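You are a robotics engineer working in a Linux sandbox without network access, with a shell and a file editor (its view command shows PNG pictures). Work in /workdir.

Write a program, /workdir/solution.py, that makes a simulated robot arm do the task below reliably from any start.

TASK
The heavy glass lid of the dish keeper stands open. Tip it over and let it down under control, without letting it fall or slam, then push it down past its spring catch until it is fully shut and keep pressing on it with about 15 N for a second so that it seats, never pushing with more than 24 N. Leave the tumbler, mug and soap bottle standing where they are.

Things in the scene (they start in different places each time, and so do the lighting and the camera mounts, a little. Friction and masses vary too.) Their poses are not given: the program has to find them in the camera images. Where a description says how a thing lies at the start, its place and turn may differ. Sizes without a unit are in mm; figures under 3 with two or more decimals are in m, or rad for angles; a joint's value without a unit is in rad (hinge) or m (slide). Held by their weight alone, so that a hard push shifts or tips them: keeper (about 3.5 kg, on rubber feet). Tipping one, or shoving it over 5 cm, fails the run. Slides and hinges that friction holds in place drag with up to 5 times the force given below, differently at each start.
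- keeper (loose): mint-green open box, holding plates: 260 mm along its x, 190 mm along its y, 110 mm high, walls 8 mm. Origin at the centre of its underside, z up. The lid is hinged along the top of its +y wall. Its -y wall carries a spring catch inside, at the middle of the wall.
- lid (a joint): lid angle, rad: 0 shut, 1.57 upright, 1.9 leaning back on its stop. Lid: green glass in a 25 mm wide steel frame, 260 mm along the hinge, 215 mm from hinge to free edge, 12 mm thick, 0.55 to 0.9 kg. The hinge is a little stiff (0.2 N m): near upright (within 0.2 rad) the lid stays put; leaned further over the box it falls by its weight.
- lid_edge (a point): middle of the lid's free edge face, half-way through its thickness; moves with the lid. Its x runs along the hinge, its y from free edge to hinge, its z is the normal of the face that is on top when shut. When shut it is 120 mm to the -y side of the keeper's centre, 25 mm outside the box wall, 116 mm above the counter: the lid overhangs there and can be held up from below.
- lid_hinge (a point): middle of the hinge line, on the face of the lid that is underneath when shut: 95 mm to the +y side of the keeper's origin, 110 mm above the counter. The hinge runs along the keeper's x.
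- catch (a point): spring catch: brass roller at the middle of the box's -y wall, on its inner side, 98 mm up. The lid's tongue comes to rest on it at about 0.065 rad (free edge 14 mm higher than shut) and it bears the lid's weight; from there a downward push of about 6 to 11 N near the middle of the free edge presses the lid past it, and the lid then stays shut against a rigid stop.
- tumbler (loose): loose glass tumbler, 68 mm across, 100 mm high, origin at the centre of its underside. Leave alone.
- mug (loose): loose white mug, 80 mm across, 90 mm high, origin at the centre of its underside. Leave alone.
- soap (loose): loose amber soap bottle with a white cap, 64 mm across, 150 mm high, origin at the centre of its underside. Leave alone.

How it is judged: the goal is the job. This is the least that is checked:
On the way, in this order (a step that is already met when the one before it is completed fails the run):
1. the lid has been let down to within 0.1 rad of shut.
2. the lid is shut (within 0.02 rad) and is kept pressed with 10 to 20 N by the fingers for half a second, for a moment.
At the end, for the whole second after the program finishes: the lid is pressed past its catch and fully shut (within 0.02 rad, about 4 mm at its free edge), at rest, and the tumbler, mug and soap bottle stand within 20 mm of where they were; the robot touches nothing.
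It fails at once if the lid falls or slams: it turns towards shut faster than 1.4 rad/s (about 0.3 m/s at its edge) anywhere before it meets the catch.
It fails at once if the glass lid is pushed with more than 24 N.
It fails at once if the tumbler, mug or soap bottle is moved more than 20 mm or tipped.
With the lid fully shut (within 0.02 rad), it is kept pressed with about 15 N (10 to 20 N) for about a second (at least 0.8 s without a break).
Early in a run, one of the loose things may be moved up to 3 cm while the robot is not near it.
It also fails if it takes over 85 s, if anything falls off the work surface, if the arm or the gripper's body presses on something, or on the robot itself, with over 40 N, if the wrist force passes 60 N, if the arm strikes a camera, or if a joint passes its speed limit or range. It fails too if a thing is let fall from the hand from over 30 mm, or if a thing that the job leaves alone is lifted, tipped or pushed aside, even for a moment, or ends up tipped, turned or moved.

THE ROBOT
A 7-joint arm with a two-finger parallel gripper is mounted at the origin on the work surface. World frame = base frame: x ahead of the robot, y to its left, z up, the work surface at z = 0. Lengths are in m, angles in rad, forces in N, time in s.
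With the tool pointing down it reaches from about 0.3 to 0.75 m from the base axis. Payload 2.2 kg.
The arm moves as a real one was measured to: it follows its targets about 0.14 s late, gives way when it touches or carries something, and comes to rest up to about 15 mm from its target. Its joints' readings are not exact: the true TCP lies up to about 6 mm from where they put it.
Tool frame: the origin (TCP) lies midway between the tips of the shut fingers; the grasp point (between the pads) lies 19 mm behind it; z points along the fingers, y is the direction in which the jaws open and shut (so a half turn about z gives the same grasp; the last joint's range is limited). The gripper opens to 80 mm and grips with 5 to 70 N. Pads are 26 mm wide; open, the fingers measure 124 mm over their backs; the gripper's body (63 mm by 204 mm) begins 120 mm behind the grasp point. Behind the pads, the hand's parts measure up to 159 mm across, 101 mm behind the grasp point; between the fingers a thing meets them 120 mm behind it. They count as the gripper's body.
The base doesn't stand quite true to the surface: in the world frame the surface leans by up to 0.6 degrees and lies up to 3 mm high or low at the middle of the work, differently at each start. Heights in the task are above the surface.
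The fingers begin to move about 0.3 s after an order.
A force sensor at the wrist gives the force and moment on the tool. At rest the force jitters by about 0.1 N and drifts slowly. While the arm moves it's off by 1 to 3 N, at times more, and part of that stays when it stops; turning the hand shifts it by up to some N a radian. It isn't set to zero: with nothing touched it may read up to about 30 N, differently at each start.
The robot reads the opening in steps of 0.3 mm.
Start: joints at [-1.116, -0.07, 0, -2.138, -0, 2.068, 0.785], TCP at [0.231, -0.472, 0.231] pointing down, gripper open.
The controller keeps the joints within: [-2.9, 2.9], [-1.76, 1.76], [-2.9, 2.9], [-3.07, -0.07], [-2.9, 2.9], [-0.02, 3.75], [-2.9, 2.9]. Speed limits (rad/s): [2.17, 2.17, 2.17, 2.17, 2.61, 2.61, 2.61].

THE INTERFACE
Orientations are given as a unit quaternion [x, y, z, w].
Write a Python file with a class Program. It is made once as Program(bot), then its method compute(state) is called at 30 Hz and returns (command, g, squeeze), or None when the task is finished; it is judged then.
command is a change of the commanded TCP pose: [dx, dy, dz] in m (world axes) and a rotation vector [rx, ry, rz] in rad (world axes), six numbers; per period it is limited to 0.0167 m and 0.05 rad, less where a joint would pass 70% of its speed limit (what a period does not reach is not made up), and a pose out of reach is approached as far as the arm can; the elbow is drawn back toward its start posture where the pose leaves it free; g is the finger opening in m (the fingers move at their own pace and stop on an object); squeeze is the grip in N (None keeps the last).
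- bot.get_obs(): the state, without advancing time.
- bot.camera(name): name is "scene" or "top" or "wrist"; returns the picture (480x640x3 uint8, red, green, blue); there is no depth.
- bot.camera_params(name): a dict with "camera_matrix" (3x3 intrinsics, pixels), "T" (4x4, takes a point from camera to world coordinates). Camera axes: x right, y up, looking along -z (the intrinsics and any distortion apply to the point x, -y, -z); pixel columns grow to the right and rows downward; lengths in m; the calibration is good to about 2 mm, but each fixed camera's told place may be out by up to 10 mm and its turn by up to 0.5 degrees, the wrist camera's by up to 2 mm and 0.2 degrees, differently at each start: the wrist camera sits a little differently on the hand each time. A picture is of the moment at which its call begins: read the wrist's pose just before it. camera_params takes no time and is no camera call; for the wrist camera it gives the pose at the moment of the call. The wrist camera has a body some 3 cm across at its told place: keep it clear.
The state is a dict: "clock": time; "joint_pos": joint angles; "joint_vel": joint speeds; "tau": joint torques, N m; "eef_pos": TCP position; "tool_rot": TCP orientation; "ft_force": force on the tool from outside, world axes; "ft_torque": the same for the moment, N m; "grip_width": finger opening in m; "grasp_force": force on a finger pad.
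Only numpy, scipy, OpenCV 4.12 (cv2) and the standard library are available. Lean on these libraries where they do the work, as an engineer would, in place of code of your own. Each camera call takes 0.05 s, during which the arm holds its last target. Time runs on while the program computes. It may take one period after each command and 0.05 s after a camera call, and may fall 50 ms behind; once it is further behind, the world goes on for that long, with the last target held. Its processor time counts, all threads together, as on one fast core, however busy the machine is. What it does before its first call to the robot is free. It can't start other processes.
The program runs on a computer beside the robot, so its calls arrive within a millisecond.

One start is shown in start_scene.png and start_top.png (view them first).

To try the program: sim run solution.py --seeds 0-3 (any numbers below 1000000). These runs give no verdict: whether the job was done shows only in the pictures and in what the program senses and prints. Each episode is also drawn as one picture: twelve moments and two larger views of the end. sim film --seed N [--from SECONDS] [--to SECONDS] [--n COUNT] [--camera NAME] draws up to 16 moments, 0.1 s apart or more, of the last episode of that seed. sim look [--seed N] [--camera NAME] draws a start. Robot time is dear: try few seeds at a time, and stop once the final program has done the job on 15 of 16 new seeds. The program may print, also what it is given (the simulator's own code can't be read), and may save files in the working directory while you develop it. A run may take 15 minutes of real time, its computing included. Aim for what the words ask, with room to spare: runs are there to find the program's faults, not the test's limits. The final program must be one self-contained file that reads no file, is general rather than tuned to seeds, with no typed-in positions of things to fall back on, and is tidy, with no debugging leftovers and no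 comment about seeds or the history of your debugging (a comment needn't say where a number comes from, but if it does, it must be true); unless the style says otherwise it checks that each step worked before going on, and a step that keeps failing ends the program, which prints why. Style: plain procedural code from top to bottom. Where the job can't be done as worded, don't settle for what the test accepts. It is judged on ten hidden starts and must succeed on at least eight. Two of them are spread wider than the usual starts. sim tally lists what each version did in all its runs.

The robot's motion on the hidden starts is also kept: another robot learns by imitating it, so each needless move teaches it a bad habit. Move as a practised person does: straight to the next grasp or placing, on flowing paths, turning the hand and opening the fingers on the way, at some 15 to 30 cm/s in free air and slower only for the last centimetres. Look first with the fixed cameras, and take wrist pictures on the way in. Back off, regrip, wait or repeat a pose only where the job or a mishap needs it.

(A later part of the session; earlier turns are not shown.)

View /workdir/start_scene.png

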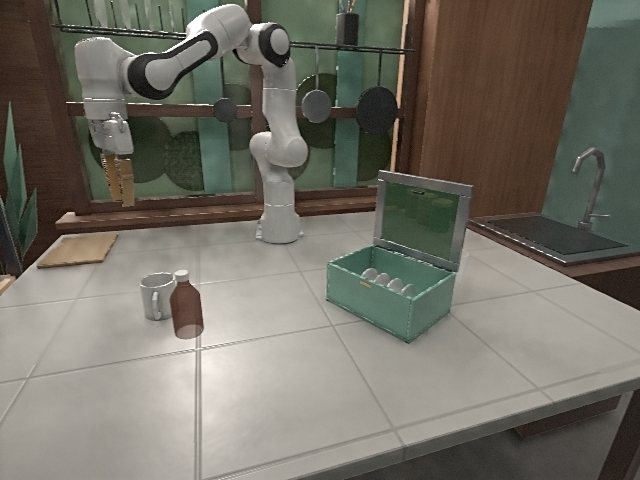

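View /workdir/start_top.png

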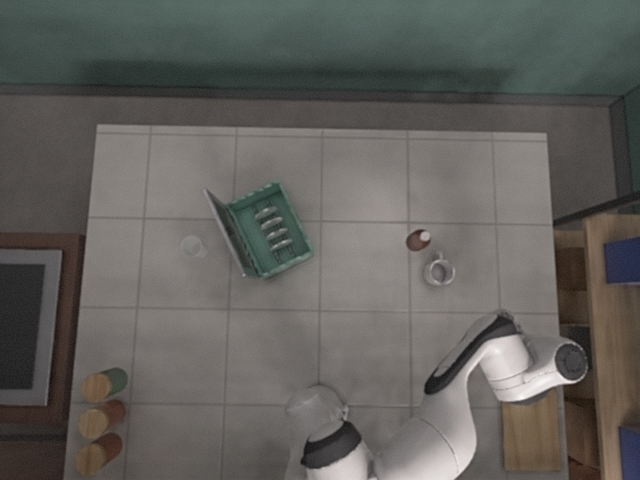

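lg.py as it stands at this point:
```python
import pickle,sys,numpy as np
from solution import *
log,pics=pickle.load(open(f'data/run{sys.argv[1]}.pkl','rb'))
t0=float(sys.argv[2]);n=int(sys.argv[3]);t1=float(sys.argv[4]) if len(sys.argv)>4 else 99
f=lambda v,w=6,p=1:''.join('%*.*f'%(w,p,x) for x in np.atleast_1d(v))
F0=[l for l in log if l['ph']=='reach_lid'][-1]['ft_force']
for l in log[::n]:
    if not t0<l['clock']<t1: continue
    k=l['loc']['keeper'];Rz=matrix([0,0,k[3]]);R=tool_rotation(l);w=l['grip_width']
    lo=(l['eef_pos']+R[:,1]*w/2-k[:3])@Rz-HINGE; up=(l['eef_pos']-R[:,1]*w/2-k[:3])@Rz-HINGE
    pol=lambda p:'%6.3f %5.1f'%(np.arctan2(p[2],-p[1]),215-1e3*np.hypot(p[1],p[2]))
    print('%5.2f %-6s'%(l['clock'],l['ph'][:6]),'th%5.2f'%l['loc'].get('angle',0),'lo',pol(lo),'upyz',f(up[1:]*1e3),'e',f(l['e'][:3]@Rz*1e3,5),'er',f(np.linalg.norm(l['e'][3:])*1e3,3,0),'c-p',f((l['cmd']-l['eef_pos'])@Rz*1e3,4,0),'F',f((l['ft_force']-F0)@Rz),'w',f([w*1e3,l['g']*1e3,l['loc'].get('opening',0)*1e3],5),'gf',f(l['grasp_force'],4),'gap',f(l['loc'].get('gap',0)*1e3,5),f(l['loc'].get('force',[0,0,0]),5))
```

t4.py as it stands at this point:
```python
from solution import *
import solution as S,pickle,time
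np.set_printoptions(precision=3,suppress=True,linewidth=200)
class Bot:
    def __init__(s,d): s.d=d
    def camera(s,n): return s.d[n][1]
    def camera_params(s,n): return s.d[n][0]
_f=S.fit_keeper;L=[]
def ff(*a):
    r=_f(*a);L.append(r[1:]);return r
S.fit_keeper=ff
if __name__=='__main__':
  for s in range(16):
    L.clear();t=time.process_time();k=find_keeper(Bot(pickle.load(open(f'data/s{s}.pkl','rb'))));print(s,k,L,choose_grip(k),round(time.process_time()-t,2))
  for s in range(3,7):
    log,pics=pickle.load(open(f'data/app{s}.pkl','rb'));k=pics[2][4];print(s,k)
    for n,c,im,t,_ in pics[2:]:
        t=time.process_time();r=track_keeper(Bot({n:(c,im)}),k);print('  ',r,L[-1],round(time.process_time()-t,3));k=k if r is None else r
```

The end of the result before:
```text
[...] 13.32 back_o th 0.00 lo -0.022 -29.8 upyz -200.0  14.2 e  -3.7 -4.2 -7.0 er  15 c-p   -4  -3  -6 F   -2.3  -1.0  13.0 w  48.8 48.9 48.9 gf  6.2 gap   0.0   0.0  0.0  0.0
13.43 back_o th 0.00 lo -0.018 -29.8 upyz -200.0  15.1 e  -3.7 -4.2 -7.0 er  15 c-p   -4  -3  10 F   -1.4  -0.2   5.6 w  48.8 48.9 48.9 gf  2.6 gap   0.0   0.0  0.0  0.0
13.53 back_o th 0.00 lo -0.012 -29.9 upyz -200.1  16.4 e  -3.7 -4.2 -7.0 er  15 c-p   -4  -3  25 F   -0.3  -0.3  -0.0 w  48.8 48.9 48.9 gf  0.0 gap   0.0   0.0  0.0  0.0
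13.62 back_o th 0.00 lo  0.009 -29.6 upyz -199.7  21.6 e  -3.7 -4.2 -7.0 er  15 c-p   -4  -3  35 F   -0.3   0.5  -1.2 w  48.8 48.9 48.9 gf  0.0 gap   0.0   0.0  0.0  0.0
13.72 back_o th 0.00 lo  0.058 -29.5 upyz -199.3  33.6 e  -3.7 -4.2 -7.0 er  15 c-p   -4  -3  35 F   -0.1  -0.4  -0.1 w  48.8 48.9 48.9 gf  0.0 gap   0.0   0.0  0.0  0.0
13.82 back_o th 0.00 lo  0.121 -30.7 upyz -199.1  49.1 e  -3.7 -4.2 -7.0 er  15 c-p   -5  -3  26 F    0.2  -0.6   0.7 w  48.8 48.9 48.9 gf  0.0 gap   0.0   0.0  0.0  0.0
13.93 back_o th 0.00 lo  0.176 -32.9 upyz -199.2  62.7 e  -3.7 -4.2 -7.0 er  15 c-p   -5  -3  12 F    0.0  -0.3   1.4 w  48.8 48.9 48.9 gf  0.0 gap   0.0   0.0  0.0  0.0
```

```bash
cd /workdir; sim film --seed 3 --from 9.9 --to 11.2 --n 4 --camera wrist;  sim film --seed 4 --from 11.1 --to 12.8 --n 4 --camera wrist; python3 lg.py 3 10.3 1 10.8
```

```text
picture: /workdir/pics/part_0_3.png
picture: /workdir/pics/part_1_4.png
10.32 press_ th 0.00 lo  0.012 -24.3 upyz -194.5  22.4 e  -1.3  0.1 -5.4 er  12 c-p   -4  -1 -28 F   -1.9  -1.0  13.1 w  48.8 48.9 48.9 gf  6.5 gap  10.3  -2.0 -1.2 13.6
10.36 press_ th 0.00 lo  0.011 -24.3 upyz -194.6  22.1 e  -1.3  0.1 -5.4 er  12 c-p   -5  -1 -28 F   -1.6  -1.3  12.1 w  48.8 48.9 48.9 gf  5.9 gap  10.0  -1.7 -1.4 12.6
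10.39 press_ th 0.00 lo  0.008 -24.4 upyz -194.6  21.5 e  -1.3  0.1 -5.4 er  12 c-p   -5  -1 -29 F   -1.3  -0.7  10.3 w  48.8 48.9 48.9 gf  4.9 gap   9.4  -1.5 -0.7 10.7
10.43 press_ th 0.00 lo  0.004 -24.5 upyz -194.7  20.4 e  -1.3  0.1 -5.4 er  12 c-p   -5  -1 -29 F   -1.7  -1.0   7.5 w  48.8 48.9 48.9 gf  3.4 gap   8.3  -1.8 -1.2  8.0
10.46 press_ th 0.00 lo -0.004 -24.8 upyz -195.0  18.4 e  -1.3  0.1 -5.4 er  12 c-p   -5  -1 -28 F   -1.4  -0.9   3.7 w  48.8 48.9 48.9 gf  1.0 gap   6.3  -1.5 -1.0  4.2
10.49 press_ th 0.00 lo -0.017 -25.2 upyz -195.3  15.2 e  -1.3  0.1 -5.4 er  12 c-p   -5  -0 -27 F   -0.9  -0.5   1.9 w  48.8 48.9 48.9 gf  0.0 gap   3.1  -1.1 -0.5  2.4
10.53 press_ th 0.00 lo -0.033 -25.2 upyz -195.2  11.2 e  -1.3  0.1 -5.4 er  12 c-p   -4  -1 -23 F   -0.9  -2.2  11.2 w  48.8 48.9 48.9 gf  7.1 gap  -0.9  -0.8 -2.2 11.7
10.56 press_ th 0.00 lo -0.043 -23.2 upyz -193.2   9.1 e  -1.3  0.1 -5.4 er  12 c-p   -4  -3 -21 F    0.3  -1.0  12.6 w  48.8 48.9 48.9 gf 12.7 gap  -2.9   0.2 -0.8 13.1
10.59 press_ th 0.00 lo -0.046 -23.4 upyz -193.3   8.4 e  -1.3  0.1 -5.4 er  12 c-p   -5  -3 -19 F   -4.3  -2.2  21.4 w  48.8 48.9 48.9 gf 20.4 gap  -3.6  -4.2 -2.7 21.9
10.62 press_ th 0.00 lo -0.045 -23.5 upyz -193.4   8.8 e  -1.3  0.1 -5.4 er  12 c-p   -5  -3 -20 F   -1.9   1.7  11.2 w  48.8 48.9 48.9 gf 17.3 gap  -3.3  -2.4  1.5 11.7
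10.66 press_ th 0.00 lo -0.045 -23.4 upyz -193.3   8.8 e  -1.3  0.1 -5.4 er  12 c-p   -5  -3 -21 F   -1.7  -0.2  12.4 w  48.8 48.9 48.9 gf 17.8 gap  -3.2  -2.0 -0.3 12.9
10.69 press_ th 0.00 lo -0.045 -23.3 upyz -193.3   8.8 e  -1.3  0.1 -5.4 er  12 c-p   -5  -3 -21 F   -2.1  -0.5  12.1 w  48.8 48.9 48.9 gf 17.5 gap  -3.2  -2.3 -0.7 12.6
10.72 press_ th 0.00 lo -0.045 -23.4 upyz -193.3   8.8 e  -1.3  0.1 -5.4 er  12 c-p   -5  -3 -22 F   -1.7   0.2  11.4 w  48.8 48.9 48.9 gf 17.4 gap  -3.2  -2.0  0.1 11.8
10.76 press_ th 0.00 lo -0.045 -23.3 upyz -193.3   8.8 e  -1.3  0.1 -5.4 er  12 c-p   -5  -3 -23 F   -1.5  -0.2  11.7 w  48.8 48.9 48.9 gf 17.5 gap  -3.2  -1.7 -0.3 12.2
10.79 press_ th 0.00 lo -0.045 -23.3 upyz -193.3   8.8 e  -1.3  0.1 -5.4 er  12 c-p   -5  -3 -23 F   -1.5  -0.2  11.6 w  48.8 48.9 48.9 gf 17.5 gap  -3.2  -1.8 -0.3 12.1
```

View /workdir/pics/part_0_3.png

View /workdir/pics/part_1_4.png

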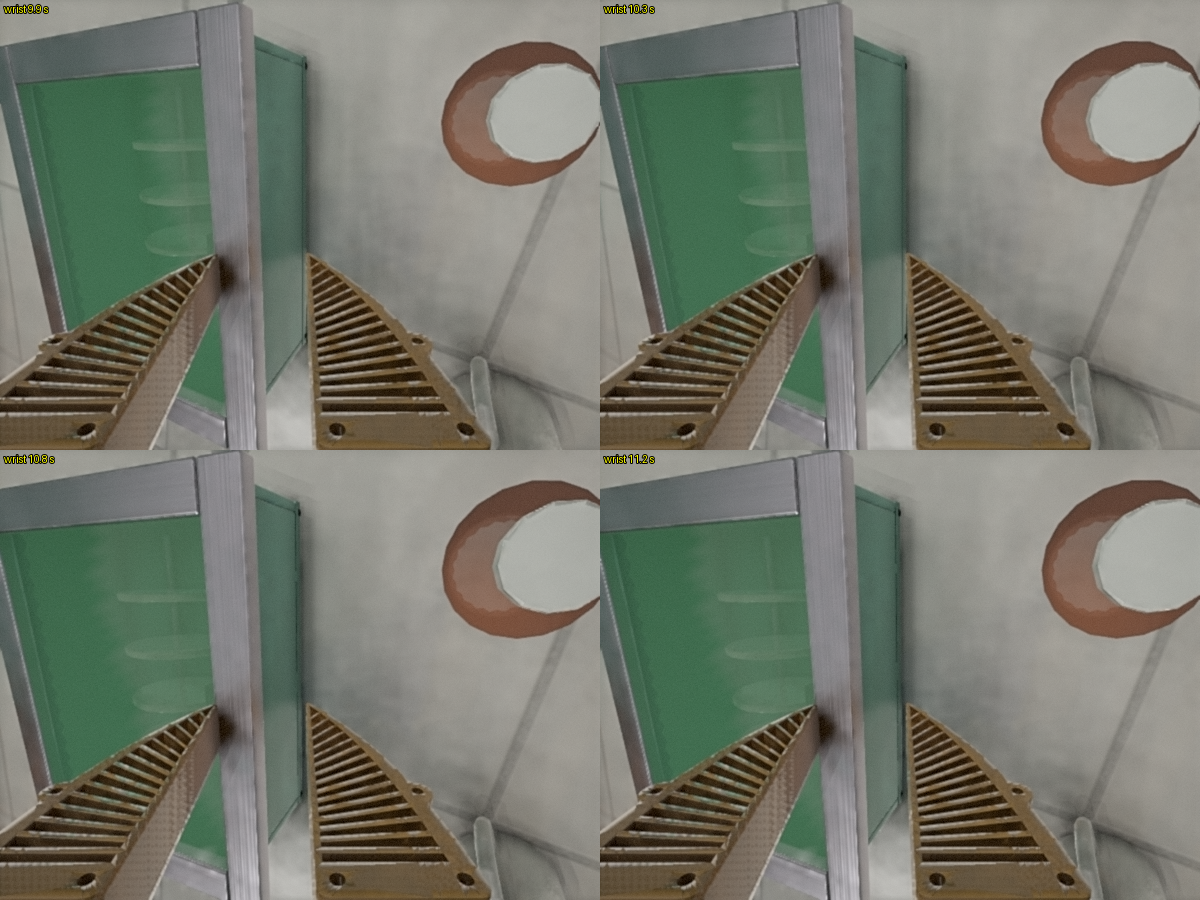

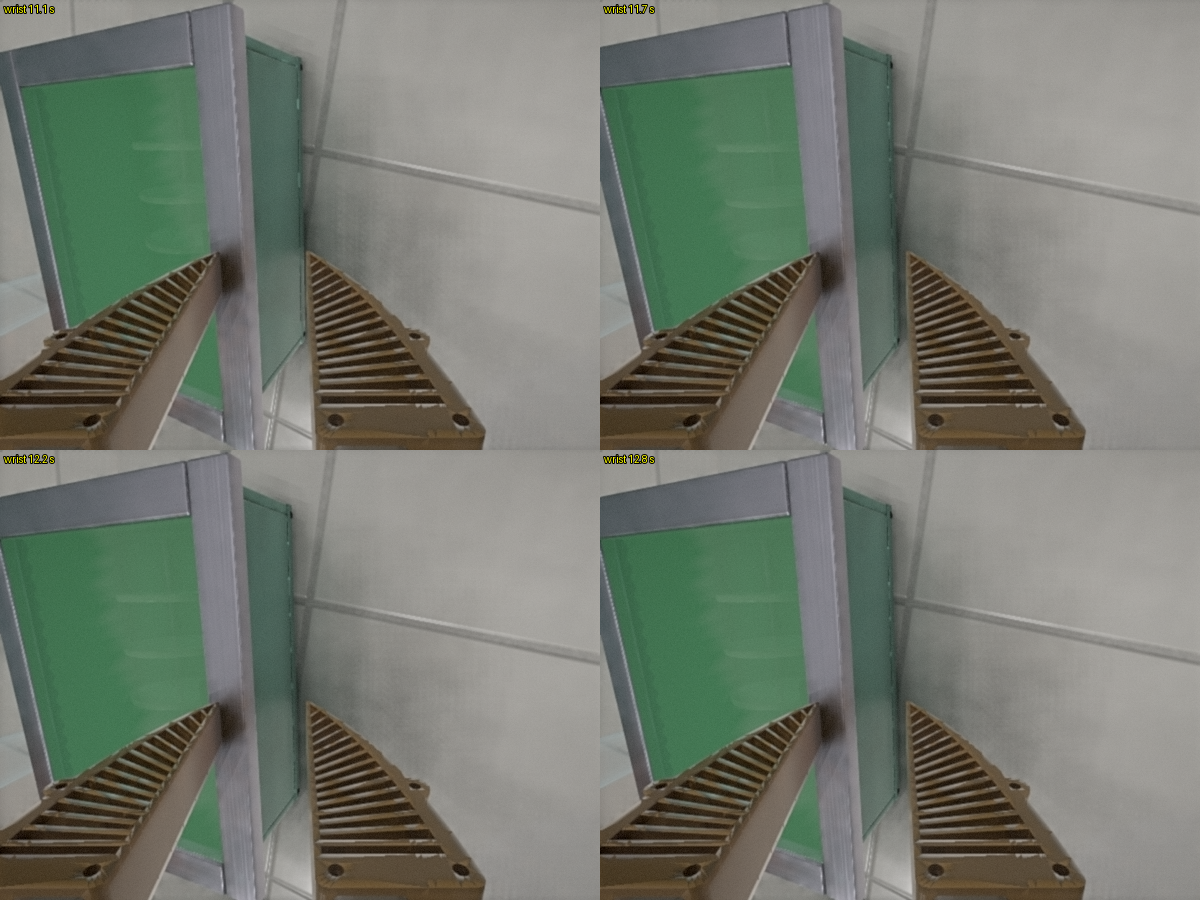

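```bash
cd /workdir; cat > t5.py <<'E'
from t4 import *
import sys
I=[]
for s in map(int,sys.argv[1:]):
    log,pics=pickle.load(open(f'data/run{s}.pkl','rb'))
    n,c,im,t,_=pics[-2]
    l=min(log,key=lambda l:abs(l['clock']-t)); k=[x for x in log if x['ph']=='press_lid'][0]['loc']['keeper']
    R=tool_rotation(l);w=l['grip_width'];print(t,l['clock'],k,(c['T'][:3,3]-l['eef_pos'])@R)
    tips=l['eef_pos']+block((-.013,.013),(-w/2,w/2),(0,))@R.T
    sc=4;o=cv2.resize(im[...,::-1],None,fx=sc,fy=sc,interpolation=cv2.INTER_CUBIC)
    P=lambda p:np.round((project(c,p)+.5)*sc-.5).astype(int).tolist()
    for p in P(tips): cv2.circle(o,p,3,(0,0,255),-1)
    for y,z in((-.215,0),(-.215,.012),(-.19,.012)):
        cv2.line(o,*P(on_lid(k,k[4],[[-.13,y,z],[.13,y,z]])),(0,255,255),1)
    I.append(o[500:1400,600:1500])
cv2.imwrite('m.png',np.hstack(I))
E
python3 t5.py 3 4
```

View /workdir/m.png

```text
8.875 8.875 [ 0.479 -0.101 -0.003  0.172  0.066] [ 0.082  0.02  -0.184]
10.375 10.375 [ 0.643  0.1   -0.001  0.171  0.073] [ 0.082  0.02  -0.184]
```

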